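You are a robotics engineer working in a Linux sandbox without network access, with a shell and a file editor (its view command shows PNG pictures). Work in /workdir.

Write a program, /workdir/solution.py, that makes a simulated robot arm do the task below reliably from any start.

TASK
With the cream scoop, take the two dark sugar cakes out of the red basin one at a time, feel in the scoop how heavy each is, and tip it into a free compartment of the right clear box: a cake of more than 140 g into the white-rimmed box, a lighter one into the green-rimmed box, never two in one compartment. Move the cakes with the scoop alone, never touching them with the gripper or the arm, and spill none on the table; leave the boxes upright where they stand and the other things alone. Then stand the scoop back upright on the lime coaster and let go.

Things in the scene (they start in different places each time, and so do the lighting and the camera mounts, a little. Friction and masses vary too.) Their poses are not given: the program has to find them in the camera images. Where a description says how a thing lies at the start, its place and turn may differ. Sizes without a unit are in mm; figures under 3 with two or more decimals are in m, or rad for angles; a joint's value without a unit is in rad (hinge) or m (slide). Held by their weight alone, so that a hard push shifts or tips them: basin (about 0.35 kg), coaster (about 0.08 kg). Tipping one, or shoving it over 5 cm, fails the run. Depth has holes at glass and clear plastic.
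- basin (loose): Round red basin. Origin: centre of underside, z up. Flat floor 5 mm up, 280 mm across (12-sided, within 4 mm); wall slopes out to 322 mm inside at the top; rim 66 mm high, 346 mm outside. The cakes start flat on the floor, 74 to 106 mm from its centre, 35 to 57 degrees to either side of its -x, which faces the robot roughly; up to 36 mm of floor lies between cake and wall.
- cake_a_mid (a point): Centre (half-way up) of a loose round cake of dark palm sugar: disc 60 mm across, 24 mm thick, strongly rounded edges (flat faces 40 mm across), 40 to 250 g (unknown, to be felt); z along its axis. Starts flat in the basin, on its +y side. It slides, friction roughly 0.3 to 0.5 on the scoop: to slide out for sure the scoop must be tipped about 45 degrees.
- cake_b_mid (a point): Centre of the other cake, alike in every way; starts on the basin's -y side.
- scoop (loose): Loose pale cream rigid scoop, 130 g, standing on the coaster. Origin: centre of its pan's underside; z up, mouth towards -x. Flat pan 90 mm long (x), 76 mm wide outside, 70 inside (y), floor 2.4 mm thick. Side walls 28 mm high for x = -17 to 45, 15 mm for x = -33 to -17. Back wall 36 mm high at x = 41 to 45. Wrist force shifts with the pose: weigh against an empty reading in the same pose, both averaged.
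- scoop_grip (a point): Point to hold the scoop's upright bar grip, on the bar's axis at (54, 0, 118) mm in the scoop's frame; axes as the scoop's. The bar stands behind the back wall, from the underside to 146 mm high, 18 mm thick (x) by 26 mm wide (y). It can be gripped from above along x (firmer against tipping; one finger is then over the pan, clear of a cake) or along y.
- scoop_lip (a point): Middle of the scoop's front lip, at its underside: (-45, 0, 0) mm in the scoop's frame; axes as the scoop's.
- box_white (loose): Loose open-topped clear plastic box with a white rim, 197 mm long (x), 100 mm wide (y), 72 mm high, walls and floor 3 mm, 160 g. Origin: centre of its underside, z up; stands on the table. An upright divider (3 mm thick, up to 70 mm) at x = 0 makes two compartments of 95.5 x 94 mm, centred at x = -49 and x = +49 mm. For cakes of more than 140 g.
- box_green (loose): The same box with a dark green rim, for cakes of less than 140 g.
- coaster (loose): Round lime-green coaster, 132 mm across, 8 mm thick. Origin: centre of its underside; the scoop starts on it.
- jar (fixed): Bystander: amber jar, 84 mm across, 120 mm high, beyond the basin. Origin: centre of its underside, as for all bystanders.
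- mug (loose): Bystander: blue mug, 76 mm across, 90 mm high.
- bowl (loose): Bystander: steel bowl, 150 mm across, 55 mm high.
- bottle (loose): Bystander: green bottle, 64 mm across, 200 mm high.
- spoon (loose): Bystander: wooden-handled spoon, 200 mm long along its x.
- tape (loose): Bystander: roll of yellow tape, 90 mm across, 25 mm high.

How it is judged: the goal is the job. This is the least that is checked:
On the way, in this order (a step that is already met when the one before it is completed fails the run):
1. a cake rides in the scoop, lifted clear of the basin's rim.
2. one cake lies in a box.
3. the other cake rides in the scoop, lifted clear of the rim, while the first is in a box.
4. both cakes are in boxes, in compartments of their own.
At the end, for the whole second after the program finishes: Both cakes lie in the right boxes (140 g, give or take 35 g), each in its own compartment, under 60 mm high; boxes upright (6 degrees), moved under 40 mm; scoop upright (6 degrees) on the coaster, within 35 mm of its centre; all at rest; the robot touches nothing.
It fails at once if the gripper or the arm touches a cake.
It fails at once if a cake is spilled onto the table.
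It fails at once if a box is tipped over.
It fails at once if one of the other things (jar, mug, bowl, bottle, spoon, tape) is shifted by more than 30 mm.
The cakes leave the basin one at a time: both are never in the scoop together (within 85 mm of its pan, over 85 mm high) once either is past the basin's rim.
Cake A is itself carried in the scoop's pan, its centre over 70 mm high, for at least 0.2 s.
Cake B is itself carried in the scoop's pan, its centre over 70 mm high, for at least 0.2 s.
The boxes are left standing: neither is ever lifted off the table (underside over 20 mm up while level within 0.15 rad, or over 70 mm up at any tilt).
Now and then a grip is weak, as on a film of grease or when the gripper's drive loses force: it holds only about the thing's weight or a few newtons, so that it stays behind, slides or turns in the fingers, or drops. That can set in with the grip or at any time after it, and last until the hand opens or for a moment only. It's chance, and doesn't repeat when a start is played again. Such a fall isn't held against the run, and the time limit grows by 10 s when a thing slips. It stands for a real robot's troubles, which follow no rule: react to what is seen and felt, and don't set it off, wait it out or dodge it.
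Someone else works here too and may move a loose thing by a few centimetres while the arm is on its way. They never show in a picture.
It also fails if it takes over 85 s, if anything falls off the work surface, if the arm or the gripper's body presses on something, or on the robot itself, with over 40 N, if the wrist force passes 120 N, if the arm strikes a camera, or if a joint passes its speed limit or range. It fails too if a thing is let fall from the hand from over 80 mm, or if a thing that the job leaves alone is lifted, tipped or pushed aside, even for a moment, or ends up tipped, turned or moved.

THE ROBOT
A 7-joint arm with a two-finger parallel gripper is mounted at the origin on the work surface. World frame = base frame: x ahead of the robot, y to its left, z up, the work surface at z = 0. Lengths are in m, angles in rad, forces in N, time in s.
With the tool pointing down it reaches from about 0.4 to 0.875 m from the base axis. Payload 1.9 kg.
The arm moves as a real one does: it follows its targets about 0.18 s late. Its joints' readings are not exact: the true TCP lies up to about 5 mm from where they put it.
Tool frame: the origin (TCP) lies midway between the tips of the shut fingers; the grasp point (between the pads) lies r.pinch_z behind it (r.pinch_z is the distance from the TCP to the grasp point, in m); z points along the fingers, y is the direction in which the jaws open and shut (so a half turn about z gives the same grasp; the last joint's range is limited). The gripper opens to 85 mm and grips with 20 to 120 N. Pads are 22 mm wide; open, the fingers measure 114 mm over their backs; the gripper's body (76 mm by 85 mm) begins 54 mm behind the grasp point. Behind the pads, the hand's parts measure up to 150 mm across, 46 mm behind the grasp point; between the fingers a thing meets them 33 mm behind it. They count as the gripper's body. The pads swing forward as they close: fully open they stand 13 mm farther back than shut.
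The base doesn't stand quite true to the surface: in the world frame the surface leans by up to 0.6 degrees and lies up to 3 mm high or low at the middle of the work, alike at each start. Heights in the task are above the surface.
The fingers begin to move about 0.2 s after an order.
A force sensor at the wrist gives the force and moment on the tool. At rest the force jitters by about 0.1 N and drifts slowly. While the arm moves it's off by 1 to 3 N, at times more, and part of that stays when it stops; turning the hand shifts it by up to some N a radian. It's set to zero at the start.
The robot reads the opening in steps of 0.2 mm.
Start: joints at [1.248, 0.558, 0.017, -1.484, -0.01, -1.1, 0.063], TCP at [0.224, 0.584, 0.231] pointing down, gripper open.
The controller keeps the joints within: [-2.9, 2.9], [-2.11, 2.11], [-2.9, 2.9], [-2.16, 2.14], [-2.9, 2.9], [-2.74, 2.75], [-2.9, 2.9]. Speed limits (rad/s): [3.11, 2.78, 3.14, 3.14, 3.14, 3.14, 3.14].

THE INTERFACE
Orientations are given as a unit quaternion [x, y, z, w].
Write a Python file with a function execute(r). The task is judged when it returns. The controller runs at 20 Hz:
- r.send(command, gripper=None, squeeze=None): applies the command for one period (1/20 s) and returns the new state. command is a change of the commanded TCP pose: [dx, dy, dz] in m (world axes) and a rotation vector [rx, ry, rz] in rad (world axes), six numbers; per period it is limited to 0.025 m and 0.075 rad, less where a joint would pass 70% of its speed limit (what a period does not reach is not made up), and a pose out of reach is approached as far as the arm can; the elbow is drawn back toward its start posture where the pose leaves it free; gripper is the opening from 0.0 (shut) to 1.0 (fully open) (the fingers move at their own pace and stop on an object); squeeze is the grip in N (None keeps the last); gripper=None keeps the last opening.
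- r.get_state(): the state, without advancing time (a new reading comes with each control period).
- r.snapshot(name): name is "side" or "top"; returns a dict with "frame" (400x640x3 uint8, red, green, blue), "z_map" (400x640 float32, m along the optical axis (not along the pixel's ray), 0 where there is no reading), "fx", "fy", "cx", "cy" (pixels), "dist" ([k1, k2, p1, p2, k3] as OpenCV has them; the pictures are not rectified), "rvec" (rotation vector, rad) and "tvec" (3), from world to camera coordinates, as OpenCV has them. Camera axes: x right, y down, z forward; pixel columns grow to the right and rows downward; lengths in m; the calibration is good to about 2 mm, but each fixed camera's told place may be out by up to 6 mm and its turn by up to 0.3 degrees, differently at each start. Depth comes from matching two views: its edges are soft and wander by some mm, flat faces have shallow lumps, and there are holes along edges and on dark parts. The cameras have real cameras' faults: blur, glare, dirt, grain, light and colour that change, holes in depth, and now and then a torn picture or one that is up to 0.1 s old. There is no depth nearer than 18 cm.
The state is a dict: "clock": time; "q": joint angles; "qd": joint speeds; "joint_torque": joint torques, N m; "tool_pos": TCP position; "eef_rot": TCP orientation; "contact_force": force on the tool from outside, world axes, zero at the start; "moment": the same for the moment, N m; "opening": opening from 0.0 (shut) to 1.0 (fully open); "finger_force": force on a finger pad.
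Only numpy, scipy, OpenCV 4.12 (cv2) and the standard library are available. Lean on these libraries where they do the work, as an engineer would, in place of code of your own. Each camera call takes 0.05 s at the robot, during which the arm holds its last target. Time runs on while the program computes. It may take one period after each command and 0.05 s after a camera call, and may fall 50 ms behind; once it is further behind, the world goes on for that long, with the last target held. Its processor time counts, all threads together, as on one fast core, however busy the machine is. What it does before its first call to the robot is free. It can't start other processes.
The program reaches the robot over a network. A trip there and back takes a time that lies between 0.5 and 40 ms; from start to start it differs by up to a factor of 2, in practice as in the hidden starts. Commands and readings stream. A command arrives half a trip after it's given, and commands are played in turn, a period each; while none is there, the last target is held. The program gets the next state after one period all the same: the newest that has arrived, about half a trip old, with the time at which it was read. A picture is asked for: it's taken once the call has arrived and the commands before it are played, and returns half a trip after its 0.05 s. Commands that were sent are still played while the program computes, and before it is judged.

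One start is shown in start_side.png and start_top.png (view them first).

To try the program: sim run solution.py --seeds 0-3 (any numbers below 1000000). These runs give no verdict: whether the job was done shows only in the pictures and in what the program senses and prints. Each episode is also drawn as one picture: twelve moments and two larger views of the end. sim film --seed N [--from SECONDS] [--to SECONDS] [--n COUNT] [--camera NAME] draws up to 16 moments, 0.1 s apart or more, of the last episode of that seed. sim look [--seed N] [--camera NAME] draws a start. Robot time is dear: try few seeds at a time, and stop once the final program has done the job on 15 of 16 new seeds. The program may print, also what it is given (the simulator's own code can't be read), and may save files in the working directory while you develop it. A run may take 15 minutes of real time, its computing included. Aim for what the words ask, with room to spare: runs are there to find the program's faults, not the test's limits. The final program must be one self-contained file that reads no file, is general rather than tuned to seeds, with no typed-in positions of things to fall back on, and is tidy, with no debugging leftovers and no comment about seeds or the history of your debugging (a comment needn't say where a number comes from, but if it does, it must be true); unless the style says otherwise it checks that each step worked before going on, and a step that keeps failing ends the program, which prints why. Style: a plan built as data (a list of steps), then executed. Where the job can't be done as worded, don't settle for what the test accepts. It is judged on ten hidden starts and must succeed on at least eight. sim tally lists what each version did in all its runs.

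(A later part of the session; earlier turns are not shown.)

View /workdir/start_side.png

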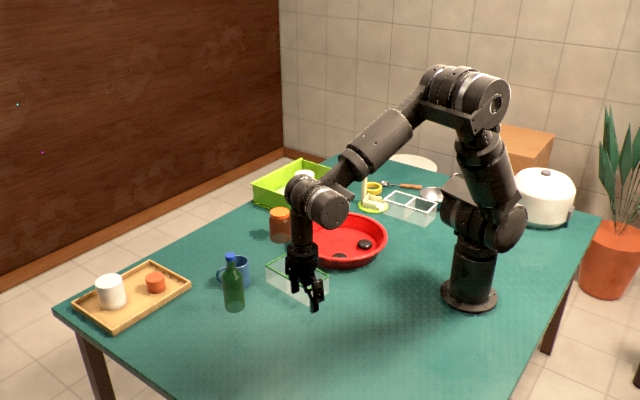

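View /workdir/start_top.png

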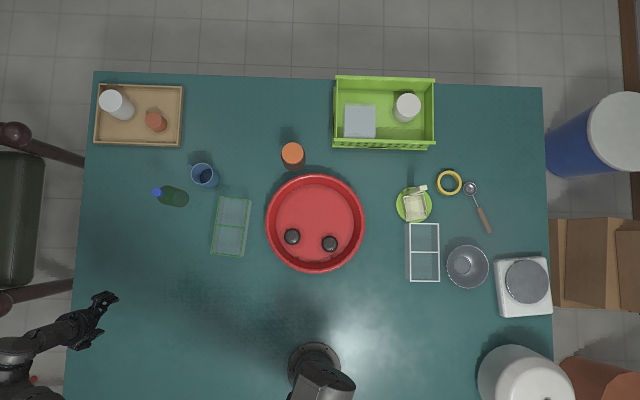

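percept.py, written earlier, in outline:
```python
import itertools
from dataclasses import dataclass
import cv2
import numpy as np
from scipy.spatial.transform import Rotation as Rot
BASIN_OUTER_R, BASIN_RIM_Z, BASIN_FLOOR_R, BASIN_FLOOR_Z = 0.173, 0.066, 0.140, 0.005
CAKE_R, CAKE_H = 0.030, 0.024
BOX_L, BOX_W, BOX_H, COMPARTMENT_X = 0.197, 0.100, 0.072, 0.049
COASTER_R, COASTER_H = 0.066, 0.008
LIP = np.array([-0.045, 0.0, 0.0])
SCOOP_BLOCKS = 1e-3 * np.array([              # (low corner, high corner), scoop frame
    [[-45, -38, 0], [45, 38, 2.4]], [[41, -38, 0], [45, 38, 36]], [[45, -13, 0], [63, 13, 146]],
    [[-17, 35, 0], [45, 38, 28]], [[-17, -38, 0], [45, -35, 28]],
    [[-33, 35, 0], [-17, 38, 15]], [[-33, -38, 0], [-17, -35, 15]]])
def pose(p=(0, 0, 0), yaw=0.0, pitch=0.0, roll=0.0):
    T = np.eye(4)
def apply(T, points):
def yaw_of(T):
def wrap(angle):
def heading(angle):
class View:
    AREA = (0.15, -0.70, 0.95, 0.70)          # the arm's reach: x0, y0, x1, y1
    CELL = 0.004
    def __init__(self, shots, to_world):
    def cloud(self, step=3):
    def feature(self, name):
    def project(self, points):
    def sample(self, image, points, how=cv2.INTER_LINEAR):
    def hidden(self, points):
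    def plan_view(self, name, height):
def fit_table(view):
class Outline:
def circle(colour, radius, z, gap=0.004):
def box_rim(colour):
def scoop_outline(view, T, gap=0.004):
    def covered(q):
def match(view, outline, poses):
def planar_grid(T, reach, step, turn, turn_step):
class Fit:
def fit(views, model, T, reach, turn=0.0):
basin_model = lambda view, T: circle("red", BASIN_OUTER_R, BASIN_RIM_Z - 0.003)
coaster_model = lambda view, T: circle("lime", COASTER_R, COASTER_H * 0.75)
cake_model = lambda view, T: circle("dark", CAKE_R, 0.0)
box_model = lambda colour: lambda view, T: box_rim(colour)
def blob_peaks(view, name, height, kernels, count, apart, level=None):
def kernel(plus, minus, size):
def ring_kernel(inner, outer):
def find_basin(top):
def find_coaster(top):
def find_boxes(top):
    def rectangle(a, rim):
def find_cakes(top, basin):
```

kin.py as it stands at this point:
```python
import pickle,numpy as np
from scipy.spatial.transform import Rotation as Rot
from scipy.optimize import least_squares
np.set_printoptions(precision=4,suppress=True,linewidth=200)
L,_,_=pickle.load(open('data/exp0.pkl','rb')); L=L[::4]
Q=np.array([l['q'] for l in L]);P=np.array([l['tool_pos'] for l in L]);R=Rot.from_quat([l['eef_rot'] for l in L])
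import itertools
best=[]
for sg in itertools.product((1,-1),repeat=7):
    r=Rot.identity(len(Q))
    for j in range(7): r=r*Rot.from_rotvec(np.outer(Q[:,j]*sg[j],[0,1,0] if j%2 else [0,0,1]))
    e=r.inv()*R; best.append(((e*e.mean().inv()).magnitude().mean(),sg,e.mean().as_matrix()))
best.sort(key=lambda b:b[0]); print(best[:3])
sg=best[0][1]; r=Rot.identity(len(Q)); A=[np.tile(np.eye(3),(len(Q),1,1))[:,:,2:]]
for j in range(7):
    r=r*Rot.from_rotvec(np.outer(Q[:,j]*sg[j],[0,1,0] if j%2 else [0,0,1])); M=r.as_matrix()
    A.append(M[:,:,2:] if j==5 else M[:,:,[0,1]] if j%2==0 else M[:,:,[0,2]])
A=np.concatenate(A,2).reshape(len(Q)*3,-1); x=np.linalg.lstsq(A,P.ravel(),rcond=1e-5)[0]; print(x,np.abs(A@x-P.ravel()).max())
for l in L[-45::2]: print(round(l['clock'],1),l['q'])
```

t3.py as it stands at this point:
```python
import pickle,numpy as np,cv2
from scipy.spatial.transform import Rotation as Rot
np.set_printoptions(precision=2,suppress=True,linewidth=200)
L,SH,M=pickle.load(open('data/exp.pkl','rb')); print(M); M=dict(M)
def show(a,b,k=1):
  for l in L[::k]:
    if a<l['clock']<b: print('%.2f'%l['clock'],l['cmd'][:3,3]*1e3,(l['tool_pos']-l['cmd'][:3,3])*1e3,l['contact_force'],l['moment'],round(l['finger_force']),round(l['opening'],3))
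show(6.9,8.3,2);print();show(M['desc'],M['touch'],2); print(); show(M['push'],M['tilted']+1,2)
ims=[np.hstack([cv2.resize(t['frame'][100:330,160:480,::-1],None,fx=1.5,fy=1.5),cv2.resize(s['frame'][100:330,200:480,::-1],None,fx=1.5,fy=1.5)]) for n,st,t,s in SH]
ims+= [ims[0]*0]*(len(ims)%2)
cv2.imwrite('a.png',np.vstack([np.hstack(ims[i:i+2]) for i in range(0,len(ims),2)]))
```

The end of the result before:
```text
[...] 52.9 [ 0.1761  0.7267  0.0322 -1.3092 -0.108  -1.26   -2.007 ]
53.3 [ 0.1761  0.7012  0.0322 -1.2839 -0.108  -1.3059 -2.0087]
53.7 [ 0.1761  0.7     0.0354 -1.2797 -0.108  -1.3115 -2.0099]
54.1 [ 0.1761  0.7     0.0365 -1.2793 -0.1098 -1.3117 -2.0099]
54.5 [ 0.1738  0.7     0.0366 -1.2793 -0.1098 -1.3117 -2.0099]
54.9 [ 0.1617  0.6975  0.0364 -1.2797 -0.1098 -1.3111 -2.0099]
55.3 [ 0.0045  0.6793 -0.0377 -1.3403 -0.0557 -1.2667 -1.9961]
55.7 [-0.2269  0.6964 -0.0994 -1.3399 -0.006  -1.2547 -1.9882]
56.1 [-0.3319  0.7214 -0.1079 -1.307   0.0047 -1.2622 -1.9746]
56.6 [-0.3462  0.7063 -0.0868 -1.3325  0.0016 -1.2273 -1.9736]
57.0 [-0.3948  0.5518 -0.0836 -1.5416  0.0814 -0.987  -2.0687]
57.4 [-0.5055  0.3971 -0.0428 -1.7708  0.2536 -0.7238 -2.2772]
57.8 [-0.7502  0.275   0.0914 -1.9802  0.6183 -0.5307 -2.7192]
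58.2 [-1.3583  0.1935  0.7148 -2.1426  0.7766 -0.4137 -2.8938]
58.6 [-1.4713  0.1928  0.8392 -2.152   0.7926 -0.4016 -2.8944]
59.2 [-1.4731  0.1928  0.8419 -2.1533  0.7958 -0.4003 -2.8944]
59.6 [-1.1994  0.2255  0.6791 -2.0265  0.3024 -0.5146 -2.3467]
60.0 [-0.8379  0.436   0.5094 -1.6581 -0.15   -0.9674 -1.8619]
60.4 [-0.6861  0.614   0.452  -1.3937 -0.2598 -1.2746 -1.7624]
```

```bash
cd /workdir; cat > kinm.py <<'E'
from percept import *
SG=np.array([1,1,1,-1,1,-1,1]); AX=np.array([[0,0,1],[0,1,0]]*4)[:7]*SG[:,None]
OFF=np.array([[0,.09,0],[0,0,.5098],[0,-.0698,0],[0,0,.3957],[0,-.054,0],[0,0,.3224],[0,0,0]])
Q0=np.array([1.248,0.558,0.017,-1.484,-0.01,-1.1,0.063]); LIM=np.array([2.9,2.11,2.9,2.15,2.9,2.74,2.9])
def fk(q):
    R=np.eye(3);p=np.array([0,0,.3014]);ps=[];ax=[]
    for j in range(7):
        ps.append(p);ax.append(R@AX[j]);R=R@cv2.Rodrigues(AX[j]*float(q[j]))[0];p=p+R@OFF[j]
    T=np.eye(4);T[:3,:3]=R@np.diag([-1,-1,1]);T[:3,3]=p
    return T,np.vstack([np.cross(ax,p-np.array(ps)).T,np.array(ax).T])
def ik(q,T,n=25):
    for i in range(n):
        A,J=fk(q); e=np.r_[T[:3,3]-A[:3,3],Rot.from_matrix(T[:3,:3]@A[:3,:3].T).as_rotvec()]; e/=max(1,np.linalg.norm(e)/.15)
        Ji=np.linalg.pinv(J); q=q+Ji@e+(np.eye(7)-Ji@J)@(-q*np.array([0,0,1,0,0,0,0]))*.3
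    return q
G=np.eye(4); G[:3,:3]=[[0,1,0],[1,0,0],[0,0,-1]]; G[:3,3]=(.054,0,.1013)
if __name__=='__main__':
  np.set_printoptions(precision=2,suppress=True)
  import pickle; L=pickle.load(open('data/exp0.pkl','rb'))[0]
  print(fk(L[300]['q'])[0][:3,3],L[300]['tool_pos'])
  qb=ik(Q0,pose((.55,0,.1))@G,60)
  for c in ((.33,-.28),(.48,-.33),(.36,.31),(.56,.33),(.41,.41)):
    for rel in (-90,-75,-60):
      yaw=np.arctan2(c[1],c[0])+np.radians(rel); q=qb; 
      for p,z in ((.14,.115),(-.4,.08),(-.84,.08)):
        q=ik(q,pose((*c,z),yaw)@pose((.03,0,0),pitch=p)@pose(-LIP)@G,50); print(c,rel,p,q,(LIM-abs(q)).min().round(2))
E
python3 kinm.py
python3 - <<'E'
s=open('/workdir/exp_body.py').read()
s=s[:s.index("    k=ck[0].T")]+'''
    lipnow=lambda:(np.linalg.inv(tb)@a.meas()@lipoff)[:3,3]
    for n,(k,vj) in enumerate(zip(ck,SPEEDS)):
        k=k.T; d=k[:3,3]-b[:3,3]; yaw=np.arctan2(-d[1],-d[0]); u=-heading(yaw); rad=np.hypot(*d[:2]); print('cake',np.degrees(yaw),rad)
        lip=lambda s,z,p:pose(b[:3,3]+u*s+(0,0,z),yaw,np.radians(p))
        Wp=lip(.05,.11,10)
        mvl(Wp); a.wait(.4); w0=a.F(.5); a.mark('tare',True)
        mvl(lip(-.01,.035,-8),v=.2); mvl(lip(-.01,.013,-8),v=.1);a.wait(.2); f0=a.F(.3); a.mark('desc%d'%n)
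        s_,z,v=-.01,.013,.04; floor=None
        while s_<.134:
            f=a.st['contact_force'][2]-f0[2]
            if floor is None and f>1.2: floor=lipnow()[2]; z=floor-.0003; print('floor',floor,s_)
            if floor is None: z-=.009*.05
            elif s_>.06: v=min(vj,v+.08)
            s_=min(.134,s_+v*.05)
            a.step(tb@lip(s_,z,-8)@np.linalg.inv(lipoff)); LOG[-1].update(lip=lipnow()-b[:3,3],u=u,f0=f0,sz=(s_,z))
            if f>25 or z<-.004: print('abort'); return
        for i in range(8): a.step(); LOG[-1].update(lip=lipnow()-b[:3,3],u=u,f0=f0,sz=(s_,z))
        a.mark('pushed%d'%n,True)
        mvl(lip(.137,.03,10),v=.05,w=.5); a.mark('tilted',True)
        mvl(Wp,v=.15); a.wait(.4); print('loaded',a.F(.5)-w0); a.mark('loaded',True)
        B=bx[('white','green')[n]].T; B=pose(B[:3,3],wrap(2*yaw_of(B))/2); p=apply(B,(-.049,0,0)); C=pose(p,np.arctan2(p[1],p[0])-np.radians(75))
        mvl(C@pose((.03,0,.115),0,.14)); a.wait(.3); a.mark('box',True)
        mvl(C@pose((.03,0,.082),0,-.17),w=.6);mvl(C@pose((.03,0,.082),0,-.8),w=.6); a.wait(.6); a.mark('tipped',True); print((a.meas()-a.cmd)[:3,3],a.st['q'])
        mvl(C@pose((.03,0,.115),0,0)); a.wait(.3); a.mark('end',True)
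        top=View([r.snapshot('top')],tb); f=fit([top],basin_model,b,.06); print('basin moved',(f.T-b)[:2,3],f.contrast,f.seen); b=f.T
        ck[1].T=min((c.T for c in find_cakes(top,b)),key=lambda T:np.linalg.norm(T-ck[1].T))
    mvl(up(.1)@S@pose(LIP)); mv(up(.001)@S,v=.1); a.wait(1,gripper=1); mv(up(.1)@S)
SPEEDS=(.25,.06)
'''
open('/workdir/exp_body.py','w').write(s)
E
cat > t3.py <<'E'
import pickle,numpy as np,cv2,sys
np.set_printoptions(precision=2,suppress=True,linewidth=200)
L,SH,M=pickle.load(open('data/exp.pkl','rb'))
for l in L:
  if 'lip' in l:
    u=l['u'];v=np.cross((0,0,1),u);f=l['contact_force']-l['f0'][:3];m=l['moment']-l['f0'][3:]
    print('%.2f cmd %6.1f %5.1f act %6.1f %5.1f %5.2f  F %5.1f %5.1f %5.1f  M %5.2f %5.2f'%(l['clock'],l['sz'][0]*1e3,l['sz'][1]*1e3,l['lip']@u*1e3,l['lip']@v*1e3,l['lip'][2]*1e3,f@u,f@v,f[2],m@u,m@v))
ims=[np.hstack([cv2.resize(t['frame'][100:330,160:480,::-1],None,fx=1.5,fy=1.5),cv2.resize(s['frame'][100:330,200:480,::-1],None,fx=1.5,fy=1.5)]) for n,st,t,s in SH if n[:4] in('push','load','box','tipp','end')]
ims+= [ims[0]*0]*(len(ims)%2)
cv2.imwrite('a.png',np.vstack([np.hstack(ims[i:i+2]) for i in range(0,len(ims),2)]))
E
cat percept.py exp_body.py > exp.py; sim run exp.py --seeds 0; python3 t3.py; sim tally
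```

View /workdir/a.png

```text
[0.65 0.07 0.22] [0.65 0.07 0.22]
(0.33, -0.28) -90 0.14 [-1.04  0.35 -0.   -1.92  0.17 -0.93 -0.44] 0.23
(0.33, -0.28) -90 -0.4 [-0.54  0.3  -0.   -2.12 -0.53 -0.86  0.54] 0.03
(0.33, -0.28) -90 -0.84 [-0.2   0.49  0.   -2.08 -0.78 -1.19  1.04] 0.07
(0.33, -0.28) -75 0.14 [-1.    0.41 -0.   -1.82  0.14 -0.99 -0.64] 0.33
(0.33, -0.28) -75 -0.4 [-0.55  0.29 -0.   -2.15 -0.6  -0.76  0.35] -0.0
(0.33, -0.28) -75 -0.84 [-0.17  0.42 -0.   -2.24 -0.97 -1.05  1.03] -0.09
(0.33, -0.28) -60 0.14 [-0.94  0.47 -0.   -1.72  0.12 -1.05 -0.82] 0.43
(0.33, -0.28) -60 -0.4 [-0.56  0.27 -0.   -2.18 -0.65 -0.64  0.14] -0.03
(0.33, -0.28) -60 -0.84 [-0.18  0.35 -0.   -2.39 -1.23 -0.91  1.05] -0.24
(0.48, -0.33) -90 0.14 [-0.86  0.57 -0.   -1.54  0.15 -1.07 -0.33] 0.61
(0.48, -0.33) -90 -0.4 [-0.48  0.54 -0.   -1.72 -0.48 -0.99  0.41] 0.43
(0.48, -0.33) -90 -0.84 [-0.21  0.68 -0.   -1.7  -0.8  -1.28  0.84] 0.45
(0.48, -0.33) -75 0.14 [-0.83  0.65 -0.   -1.4   0.13 -1.16 -0.55] 0.75
(0.48, -0.33) -75 -0.4 [-0.48  0.52 -0.   -1.76 -0.52 -0.88  0.2 ] 0.39
(0.48, -0.33) -75 -0.84 [-0.2   0.6  -0.   -1.88 -0.98 -1.09  0.82] 0.27
(0.48, -0.33) -60 0.14 [-0.79  0.72 -0.   -1.27  0.11 -1.25 -0.75] 0.88
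(0.48, -0.33) -60 -0.4 [-0.49  0.5  -0.   -1.79 -0.54 -0.76 -0.03] 0.36
(0.48, -0.33) -60 -0.84 [-0.22  0.52 -0.   -2.05 -1.22 -0.9   0.83] 0.1
(0.36, 0.31) -90 0.14 [ 0.4   0.41 -0.   -1.82  0.16 -0.96 -0.41] 0.33
(0.36, 0.31) -90 -0.4 [ 0.86  0.37 -0.   -2.01 -0.52 -0.89  0.5 ] 0.14
(0.36, 0.31) -90 -0.84 [ 1.18  0.54 -0.   -1.98 -0.79 -1.21  0.99] 0.17
(0.36, 0.31) -75 0.14 [ 0.44  0.48 -0.   -1.71  0.14 -1.03 -0.61] 0.44
(0.36, 0.31) -75 -0.4 [ 0.86  0.35 -0.   -2.05 -0.58 -0.78  0.31] 0.1
(0.36, 0.31) -75 -0.84 [ 1.2   0.47 -0.   -2.14 -0.99 -1.06  0.97] 0.01
(0.36, 0.31) -60 0.14 [ 0.49  0.54  0.   -1.6   0.12 -1.1  -0.8 ] 0.55
(0.36, 0.31) -60 -0.4 [ 0.85  0.33 -0.   -2.08 -0.62 -0.67  0.09] 0.07
(0.36, 0.31) -60 -0.84 [ 1.18  0.39 -0.   -2.3  -1.24 -0.9   0.99] -0.15
(0.56, 0.33) -90 0.14 [ 0.3   0.68 -0.   -1.33  0.15 -1.17 -0.29] 0.82
(0.56, 0.33) -90 -0.4 [ 0.64  0.65 -0.   -1.51 -0.45 -1.08  0.35] 0.64
(0.56, 0.33) -90 -0.84 [ 0.88  0.78 -0.   -1.49 -0.8  -1.33  0.74] 0.66
(0.56, 0.33) -75 0.14 [ 0.33  0.77 -0.   -1.17  0.13 -1.27 -0.51] 0.98
(0.56, 0.33) -75 -0.4 [ 0.64  0.63 -0.   -1.55 -0.49 -0.96  0.13] 0.6
(0.56, 0.33) -75 -0.84 [ 0.89  0.69 -0.   -1.69 -0.97 -1.12  0.71] 0.46
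(0.56, 0.33) -60 0.14 [ 0.36  0.85  0.   -1.01  0.11 -1.37 -0.72] 1.14
(0.56, 0.33) -60 -0.4 [ 0.64  0.61 -0.   -1.58 -0.5  -0.84 -0.1 ] 0.57
(0.56, 0.33) -60 -0.84 [ 0.87  0.61 -0.   -1.88 -1.18 -0.91  0.71] 0.27
(0.41, 0.41) -90 0.14 [ 0.53  0.57 -0.   -1.55  0.15 -1.07 -0.33] 0.6
(0.41, 0.41) -90 -0.4 [ 0.91  0.53 -0.   -1.72 -0.48 -0.99  0.41] 0.43
(0.41, 0.41) -90 -0.84 [ 1.18  0.68 -0.   -1.71 -0.8  -1.27  0.85] 0.44
(0.41, 0.41) -75 0.14 [ 0.56  0.64  0.   -1.41  0.13 -1.16 -0.55] 0.74
(0.41, 0.41) -75 -0.4 [ 0.91  0.51 -0.   -1.76 -0.53 -0.88  0.2 ] 0.39
(0.41, 0.41) -75 -0.84 [ 1.19  0.6  -0.   -1.89 -0.98 -1.09  0.82] 0.26
(0.41, 0.41) -60 0.14 [ 0.6   0.71  0.   -1.28  0.11 -1.24 -0.75] 0.87
(0.41, 0.41) -60 -0.4 [ 0.9   0.5  -0.   -1.8  -0.54 -0.76 -0.03] 0.35
(0.41, 0.41) -60 -0.84 [ 1.17  0.52 -0.   -2.06 -1.22 -0.9   0.83] 0.09
seed 0: ran (52.56 s, 0.36 s of it while the program computed)
  peaks (forces smoothed over 0.04 s; joint_speed as a share of its limit): {'wrist_N': 14.65, 'joint_speed': 0.48}
  printed:
    [[-0.001  0.     0.001  0.   ]
     [ 0.     0.001  0.001  0.001]
     [ 0.001  0.     0.     0.   ]
     [ 0.     0.     0.     0.   ]] [-0.41   0.735 -0.009 -1.256  0.011 -1.142 -1.882]
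    F open [-0.506  0.162  0.163 -0.003  0.016  0.001]
    {'clock': 8.175, 'q': array([-0.437,  0.805,  0.039, -1.338, -0.03 , -0.99 , -1.854]), 'qd': array([-0.006, -0.002,  0.009, -0.001, -0.007,  0.001,  0.004]), 'joint_torque': array([-14.072, -82.432,   7.484,  -1.592,  -4.772,   1.899,   0.561]), 'tool_pos': array([ 0.633, -0.315,  0.116]), 'eef_rot': array([0.745, 0.667, 0.003, 0.003]), 'contact_force': array([0.276, 0.124, 4.455]), 'moment': array([-0.025, -0.219,  0.003]), 'finger_force': 98.03176045417786, 'opening': 0.19800936768149885}
    F [-0.463  0.007 -1.27  -0.015 -0.014  0.002]
    cake 38.92754359279232 0.10026464980241039
    floor 0.004811641674201145 0.034000000000000016
    loaded [-0.044  0.081 -2.12   0.15  -0.159 -0.005]
    [0. 0. 0.] [ 0.427  0.796 -0.891 -2.016 -0.324 -0.679  0.383]
    basin moved [-0.007 -0.004] 0.6963935494422913 1.0
    cake -57.11059776765442 0.08931545219053641
    floor 0.005115095769367514 0.032000000000000015
    loaded [ 0.065  0.267 -1.923 -0.143 -0.091  0.   ]
    [0.001 0.    0.   ] [ 1.336  0.685 -0.451 -1.83  -0.704 -0.885  0.598]
    basin moved [-0.003  0.001] 0.6786969304084778 1.0
seed 0 drawn, picture: /workdir/pics/film_8_0.png
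1 run
14.40 cmd   -8.0  12.5 act   -8.9   0.2 13.06  F   0.1   0.4  -0.1  M  0.00  0.00
14.45 cmd   -6.0  12.1 act   -8.9  -0.2 12.75  F   0.1  -0.0  -0.3  M -0.01 -0.00
14.50 cmd   -4.0  11.6 act   -9.0  -0.2 12.64  F  -0.0  -0.2  -0.0  M -0.01 -0.01
14.55 cmd   -2.0  11.2 act   -9.3   0.4 12.45  F  -0.4   0.3   0.4  M  0.01  0.05
14.60 cmd    0.0  10.7 act   -7.9   0.3 11.45  F  -0.4   0.2   0.2  M  0.04  0.03
14.65 cmd    2.0  10.3 act   -5.5  -0.4  9.99  F   0.2   0.2  -0.0  M  0.00  0.02
14.70 cmd    4.0   9.8 act   -3.0  -1.2  8.46  F   0.1   0.0  -0.7  M  0.00 -0.00
14.75 cmd    6.0   9.4 act   -0.8  -1.9  7.52  F   0.2   0.1  -0.4  M -0.01 -0.00
14.80 cmd    8.0   8.9 act    0.9  -2.2  7.27  F   0.1   0.1  -0.1  M  0.01 -0.00
14.85 cmd   10.0   8.5 act    2.4  -2.4  7.49  F   0.2  -0.0  -0.4  M  0.00  0.00
14.90 cmd   12.0   8.0 act    3.8  -2.6  7.84  F   0.3   0.1  -0.3  M  0.02  0.01
14.95 cmd   14.0   7.6 act    5.2  -2.7  8.10  F   0.1  -0.1  -0.1  M -0.01  0.01
15.00 cmd   16.0   7.1 act    7.0  -2.7  8.16  F   0.2  -0.1  -0.2  M -0.01  0.01
15.05 cmd   18.0   6.7 act    9.0  -2.4  8.03  F   0.3   0.1   0.4  M -0.00 -0.00
15.10 cmd   20.0   6.2 act   11.3  -1.9  7.73  F  -0.1  -0.4   0.3  M -0.01  0.00
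15.15 cmd   22.0   5.8 act   13.7  -1.5  7.33  F   0.2  -0.4  -0.2  M  0.02  0.00
15.20 cmd   24.0   5.3 act   16.0  -1.1  6.89  F   0.1   0.3  -0.1  M  0.00 -0.00
15.25 cmd   26.0   4.9 act   18.3  -0.8  6.43  F  -0.2   0.0  -0.2  M  0.01  0.00
15.30 cmd   28.0   4.4 act   20.4  -0.5  5.98  F   0.2   0.1  -0.3  M  0.00  0.00
15.35 cmd   30.0   4.0 act   22.6  -0.4  5.54  F   0.1   0.3  -0.4  M  0.00 -0.00
15.40 cmd   32.0   3.5 act   24.6  -0.3  5.11  F   0.0   0.1   0.4  M  0.00  0.01
15.45 cmd   34.0   3.1 act   26.5  -0.0  4.81  F  -1.0  -0.2   5.0  M  0.03 -0.04
15.50 cmd   36.0   4.5 act   28.1   0.3  4.67  F  -1.2  -0.0   8.0  M  0.02 -0.04
15.55 cmd   38.0   4.5 act   29.7   0.6  4.60  F  -1.4   0.2   9.1  M  0.03 -0.03
15.60 cmd   40.0   4.5 act   31.7   0.6  4.65  F  -1.2   0.5   6.5  M  0.06 -0.01
15.65 cmd   42.0   4.5 act   33.9   0.4  4.74  F  -0.8   0.6   4.2  M  0.06 -0.03
15.70 cmd   44.0   4.5 act   36.2   0.2  4.76  F  -0.7  -0.0   3.9  M  0.05 -0.02
15.75 cmd   46.0   4.5 act   38.4   0.1  4.75  F  -0.8   0.4   3.9  M  0.06 -0.03
15.80 cmd   48.0   4.5 act   40.5   0.1  4.73  F  -0.8  -0.2   4.3  M  0.05 -0.04
15.85 cmd   50.0   4.5 act   42.5   0.1  4.72  F  -0.7  -0.1   4.6  M  0.05 -0.05
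15.90 cmd   52.0   4.5 act   44.5   0.1  4.71  F  -1.0  -0.0   4.8  M  0.06 -0.04
15.95 cmd   54.0   4.5 act   46.5   0.1  4.70  F  -1.0  -0.2   5.0  M  0.07 -0.04
16.00 cmd   56.0   4.5 act   48.5   0.1  4.69  F  -0.8  -0.1   5.6  M  0.06 -0.04
16.05 cmd   58.0   4.5 act   50.6   0.0  4.68  F  -0.7   0.2   5.4  M  0.07 -0.05
16.10 cmd   60.0   4.5 act   52.6   0.0  4.67  F  -1.1   0.1   5.5  M  0.06 -0.05
16.15 cmd   66.0   4.5 act   54.6  -0.0  4.66  F  -1.0   0.1   5.3  M  0.07 -0.05
16.20 cmd   76.0   4.5 act   56.7   0.0  4.61  F  -1.2   0.1   6.5  M  0.07 -0.02
16.25 cmd   88.5   4.5 act   59.5   0.1  4.45  F  -2.4   0.3  10.5  M  0.08  0.01
16.30 cmd  101.0   4.5 act   64.2   0.2  4.28  F  -3.4   0.3  14.5  M  0.09  0.05
16.35 cmd  113.5   4.5 act   71.5   0.4  4.22  F  -3.4   0.4  15.1  M  0.08  0.03
16.40 cmd  126.0   4.5 act   81.1   0.5  4.30  F  -2.5   0.1  12.1  M  0.10  0.23
16.45 cmd  134.0   4.5 act   92.8   0.3  4.39  F  -1.0  -0.2   8.0  M  0.08  0.14
16.50 cmd  134.0   4.5 act  105.1   0.2  4.49  F  -1.1  -0.0   4.7  M  0.08  0.11
16.55 cmd  134.0   4.5 act  116.6   0.0  4.73  F   0.5  -0.2  -0.6  M  0.07  0.23
16.60 cmd  134.0   4.5 act  125.0   0.1  5.14  F   1.1   0.5  -1.8  M  0.08  0.17
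16.65 cmd  134.0   4.5 act  129.6   0.3  5.46  F   0.5   0.2  -1.9  M  0.00  0.18
16.70 cmd  134.0   4.5 act  131.6   0.4  5.38  F  -0.0  -0.1  -1.9  M  0.02  0.22
16.75 cmd  134.0   4.5 act  132.3   0.3  4.98  F  -1.1   0.2  -2.2  M  0.08  0.43
16.80 cmd  134.0   4.5 act  132.6   0.2  4.79  F  -1.5   0.1  -0.7  M  0.03  0.41
16.85 cmd  134.0   4.5 act  132.9   0.4  4.75  F  -1.7  -0.1   0.3  M -0.01  0.43
33.03 cmd   -8.0  12.5 act  -11.3   0.8 13.26  F   0.1   0.0  -0.1  M -0.00 -0.01
33.08 cmd   -6.0  12.1 act  -11.4   0.9 13.31  F  -0.0   0.0  -0.1  M  0.01 -0.00
33.13 cmd   -4.0  11.6 act  -10.9   0.3 13.33  F  -0.1  -0.2  -0.5  M  0.01 -0.01
33.18 cmd   -2.0  11.2 act   -9.8  -0.3 13.11  F  -0.5  -0.9   0.6  M -0.04  0.03
33.23 cmd    0.0  10.7 act   -7.9   0.0 12.34  F  -0.3  -0.4  -0.1  M  0.01  0.01
33.28 cmd    2.0  10.3 act   -5.6   0.3 11.42  F   0.3  -0.8  -0.3  M -0.01  0.00
33.33 cmd    4.0   9.8 act   -3.2   0.5 10.51  F  -0.2  -0.2  -0.2  M -0.01  0.02
33.38 cmd    6.0   9.4 act   -1.0   0.6  9.63  F   0.1   0.1  -0.1  M -0.00 -0.01
33.43 cmd    8.0   8.9 act    1.3   0.7  8.76  F  -0.1  -0.0   0.2  M -0.00  0.01
33.48 cmd   10.0   8.5 act    3.5   0.8  7.89  F   0.3  -0.5  -0.2  M  0.00 -0.00
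33.53 cmd   12.0   8.0 act    5.6   0.9  7.03  F  -0.1   0.1  -0.1  M  0.00 -0.01
33.58 cmd   14.0   7.6 act    7.7   1.0  6.45  F  -0.2  -0.0  -0.5  M  0.00 -0.00
33.63 cmd   16.0   7.1 act    9.7   0.9  6.26  F  -0.2  -0.4  -0.5  M  0.00 -0.01
33.68 cmd   18.0   6.7 act   11.5   0.6  6.32  F  -0.2  -0.3  -0.0  M  0.01 -0.00
33.73 cmd   20.0   6.2 act   13.4   0.4  6.46  F   0.1  -0.1  -0.3  M -0.00  0.00
33.78 cmd   22.0   5.8 act   15.2   0.1  6.52  F  -0.5  -0.1  -0.0  M  0.01  0.01
33.83 cmd   24.0   5.3 act   17.1  -0.0  6.44  F  -0.4  -0.4  -0.2  M  0.00  0.01
33.88 cmd   26.0   4.9 act   19.1  -0.1  6.22  F  -0.5  -0.0  -0.0  M -0.00  0.01
33.93 cmd   28.0   4.4 act   21.1  -0.2  5.90  F  -0.4  -0.1  -0.2  M  0.00  0.00
33.98 cmd   30.0   4.0 act   23.1  -0.2  5.50  F  -0.2  -0.0  -0.0  M -0.01  0.01
34.03 cmd   32.0   3.5 act   25.0  -0.3  5.12  F  -0.5   0.2   2.8  M -0.04 -0.03
34.08 cmd   34.0   4.8 act   26.7  -0.5  4.88  F  -1.1   0.2   6.1  M -0.08 -0.04
34.13 cmd   36.0   4.8 act   28.3  -0.6  4.77  F  -1.5   0.4   7.4  M -0.13 -0.05
34.18 cmd   38.0   4.8 act   30.2  -0.7  4.82  F  -1.0   0.2   5.2  M -0.12 -0.03
34.23 cmd   40.0   4.8 act   32.4  -0.6  4.90  F  -1.0   0.2   3.8  M -0.09 -0.02
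34.28 cmd   42.0   4.8 act   34.7  -0.5  4.94  F  -0.6   0.1   3.4  M -0.08 -0.01
34.33 cmd   44.0   4.8 act   36.9  -0.4  4.95  F  -0.6  -0.1   2.9  M -0.07 -0.03
34.38 cmd   46.0   4.8 act   39.0  -0.4  4.94  F  -0.7   0.4   3.6  M -0.08 -0.02
34.43 cmd   48.0   4.8 act   41.0  -0.4  4.93  F  -0.5   0.2   3.6  M -0.08 -0.02
34.48 cmd   50.0   4.8 act   43.0  -0.4  4.92  F  -0.7  -0.0   3.7  M -0.09 -0.02
34.53 cmd   52.0   4.8 act   45.0  -0.3  4.92  F  -0.3   0.2   3.9  M -0.07 -0.03
34.58 cmd   54.0   4.8 act   47.0  -0.3  4.91  F  -0.9   0.2   3.7  M -0.09 -0.04
34.63 cmd   56.0   4.8 act   49.0  -0.3  4.91  F  -0.5   0.1   4.0  M -0.09 -0.02
34.68 cmd   58.0   4.8 act   51.0  -0.3  4.90  F  -0.7   0.1   4.2  M -0.09 -0.03
34.73 cmd   60.0   4.8 act   53.0  -0.3  4.90  F  -0.9  -0.0   4.2  M -0.10 -0.04
34.78 cmd   63.0   4.8 act   55.0  -0.3  4.89  F  -0.7  -0.3   4.1  M -0.09 -0.02
34.83 cmd   66.0   4.8 act   57.0  -0.3  4.89  F  -0.6  -0.3   4.5  M -0.08 -0.01
34.88 cmd   69.0   4.8 act   59.2  -0.3  4.87  F  -0.4  -0.2   4.8  M -0.10 -0.01
34.93 cmd   72.0   4.8 act   61.7  -0.3  4.86  F  -0.8  -0.0   4.5  M -0.10 -0.01
34.98 cmd   75.0   4.8 act   64.5  -0.3  4.86  F  -1.1   0.4   4.2  M -0.09 -0.04
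35.03 cmd   78.0   4.8 act   67.4  -0.3  4.88  F  -1.4  -0.1   3.7  M -0.09  0.10
35.08 cmd   81.0   4.8 act   70.4  -0.3  4.88  F  -1.6  -0.0   4.0  M -0.09  0.03
35.13 cmd   84.0   4.8 act   73.5  -0.3  4.88  F  -1.8   0.0   4.2  M -0.10  0.08
35.18 cmd   87.0   4.8 act   76.6  -0.3  4.89  F  -1.0   0.2   4.2  M -0.10  0.07
35.23 cmd   90.0   4.8 act   79.6  -0.3  4.88  F  -1.3  -0.0   4.1  M -0.09  0.07
35.28 cmd   93.0   4.8 act   82.6  -0.3  4.87  F  -0.8   0.4   4.3  M -0.10  0.08
35.33 cmd   96.0   4.8 act   85.6  -0.3  4.87  F  -1.2   0.1   4.2  M -0.08  0.07
35.38 cmd   99.0   4.8 act   88.6  -0.3  4.87  F  -1.1  -0.2   4.0  M -0.10  0.08
35.43 cmd  102.0   4.8 act   91.5  -0.3  4.88  F  -2.2   0.4   3.9  M -0.11  0.31
35.48 cmd  105.0   4.8 act   94.4  -0.3  4.90  F  -2.2   0.6   4.0  M -0.09  0.36
35.53 cmd  108.0   4.8 act   97.4  -0.3  4.89  F  -1.5   0.4   4.2  M -0.09  0.12
35.58 cmd  111.0   4.8 act  100.5  -0.3  4.88  F  -1.9  -0.0   4.2  M -0.10  0.13
35.63 cmd  114.0   4.8 act  103.6  -0.3  4.87  F  -1.2  -0.2   3.9  M -0.10  0.11
35.68 cmd  117.0   4.8 act  106.6  -0.3  4.87  F  -1.4   0.1   4.0  M -0.10  0.11
35.73 cmd  120.0   4.8 act  109.6  -0.3  4.87  F  -1.0   0.2   4.1  M -0.10  0.11
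35.78 cmd  123.0   4.8 act  112.6  -0.3  4.86  F  -1.3  -0.3   3.8  M -0.09  0.10
35.83 cmd  126.0   4.8 act  115.6  -0.3  4.86  F  -0.9  -0.0   3.9  M -0.09  0.18
35.88 cmd  129.0   4.8 act  118.5  -0.3  4.86  F  -1.7   0.3   4.0  M -0.10  0.23
35.93 cmd  132.0   4.8 act  121.5  -0.3  4.85  F  -1.4   0.3   4.0  M -0.09  0.22
35.98 cmd  134.0   4.8 act  124.5  -0.2  4.85  F  -1.7   0.0   4.1  M -0.09  0.22
36.03 cmd  134.0   4.8 act  127.5  -0.2  4.85  F  -1.4   0.1   4.0  M -0.10  0.20
36.08 cmd  134.0   4.8 act  130.3  -0.2  4.86  F  -0.9   0.1   3.3  M -0.10  0.17
36.13 cmd  134.0   4.8 act  132.4  -0.2  4.88  F  -0.9   0.4   2.6  M -0.08  0.17
36.18 cmd  134.0   4.8 act  133.6  -0.2  4.89  F  -1.0   0.2   2.3  M -0.08  0.19
36.23 cmd  134.0   4.8 act  134.1  -0.3  4.88  F  -1.2   0.1   2.5  M -0.08  0.19
36.28 cmd  134.0   4.8 act  134.1  -0.3  4.88  F  -1.2   0.0   2.4  M -0.09  0.16
36.33 cmd  134.0   4.8 act  134.1  -0.3  4.88  F  -0.8  -0.1   2.1  M -0.11  0.07
36.38 cmd  134.0   4.8 act  134.1  -0.3  4.89  F  -0.6  -0.1   1.6  M -0.12  0.02
version 1, grab.py: 6 runs, on seeds 0-5; peak wrist force 0 N, highest fall 0 mm, largest shift of a thing to be left alone 0 mm
version 2, exp.py: 1 runs, on seeds 0; peak wrist force 22 N, highest fall 0 mm, largest shift of a thing to be left alone 55 mm
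version 3, exp.py: 1 runs, on seeds 0; peak wrist force 15 N, highest fall 45 mm, largest shift of a thing to be left alone 17 mm
The program as it stands hasn't run.
```

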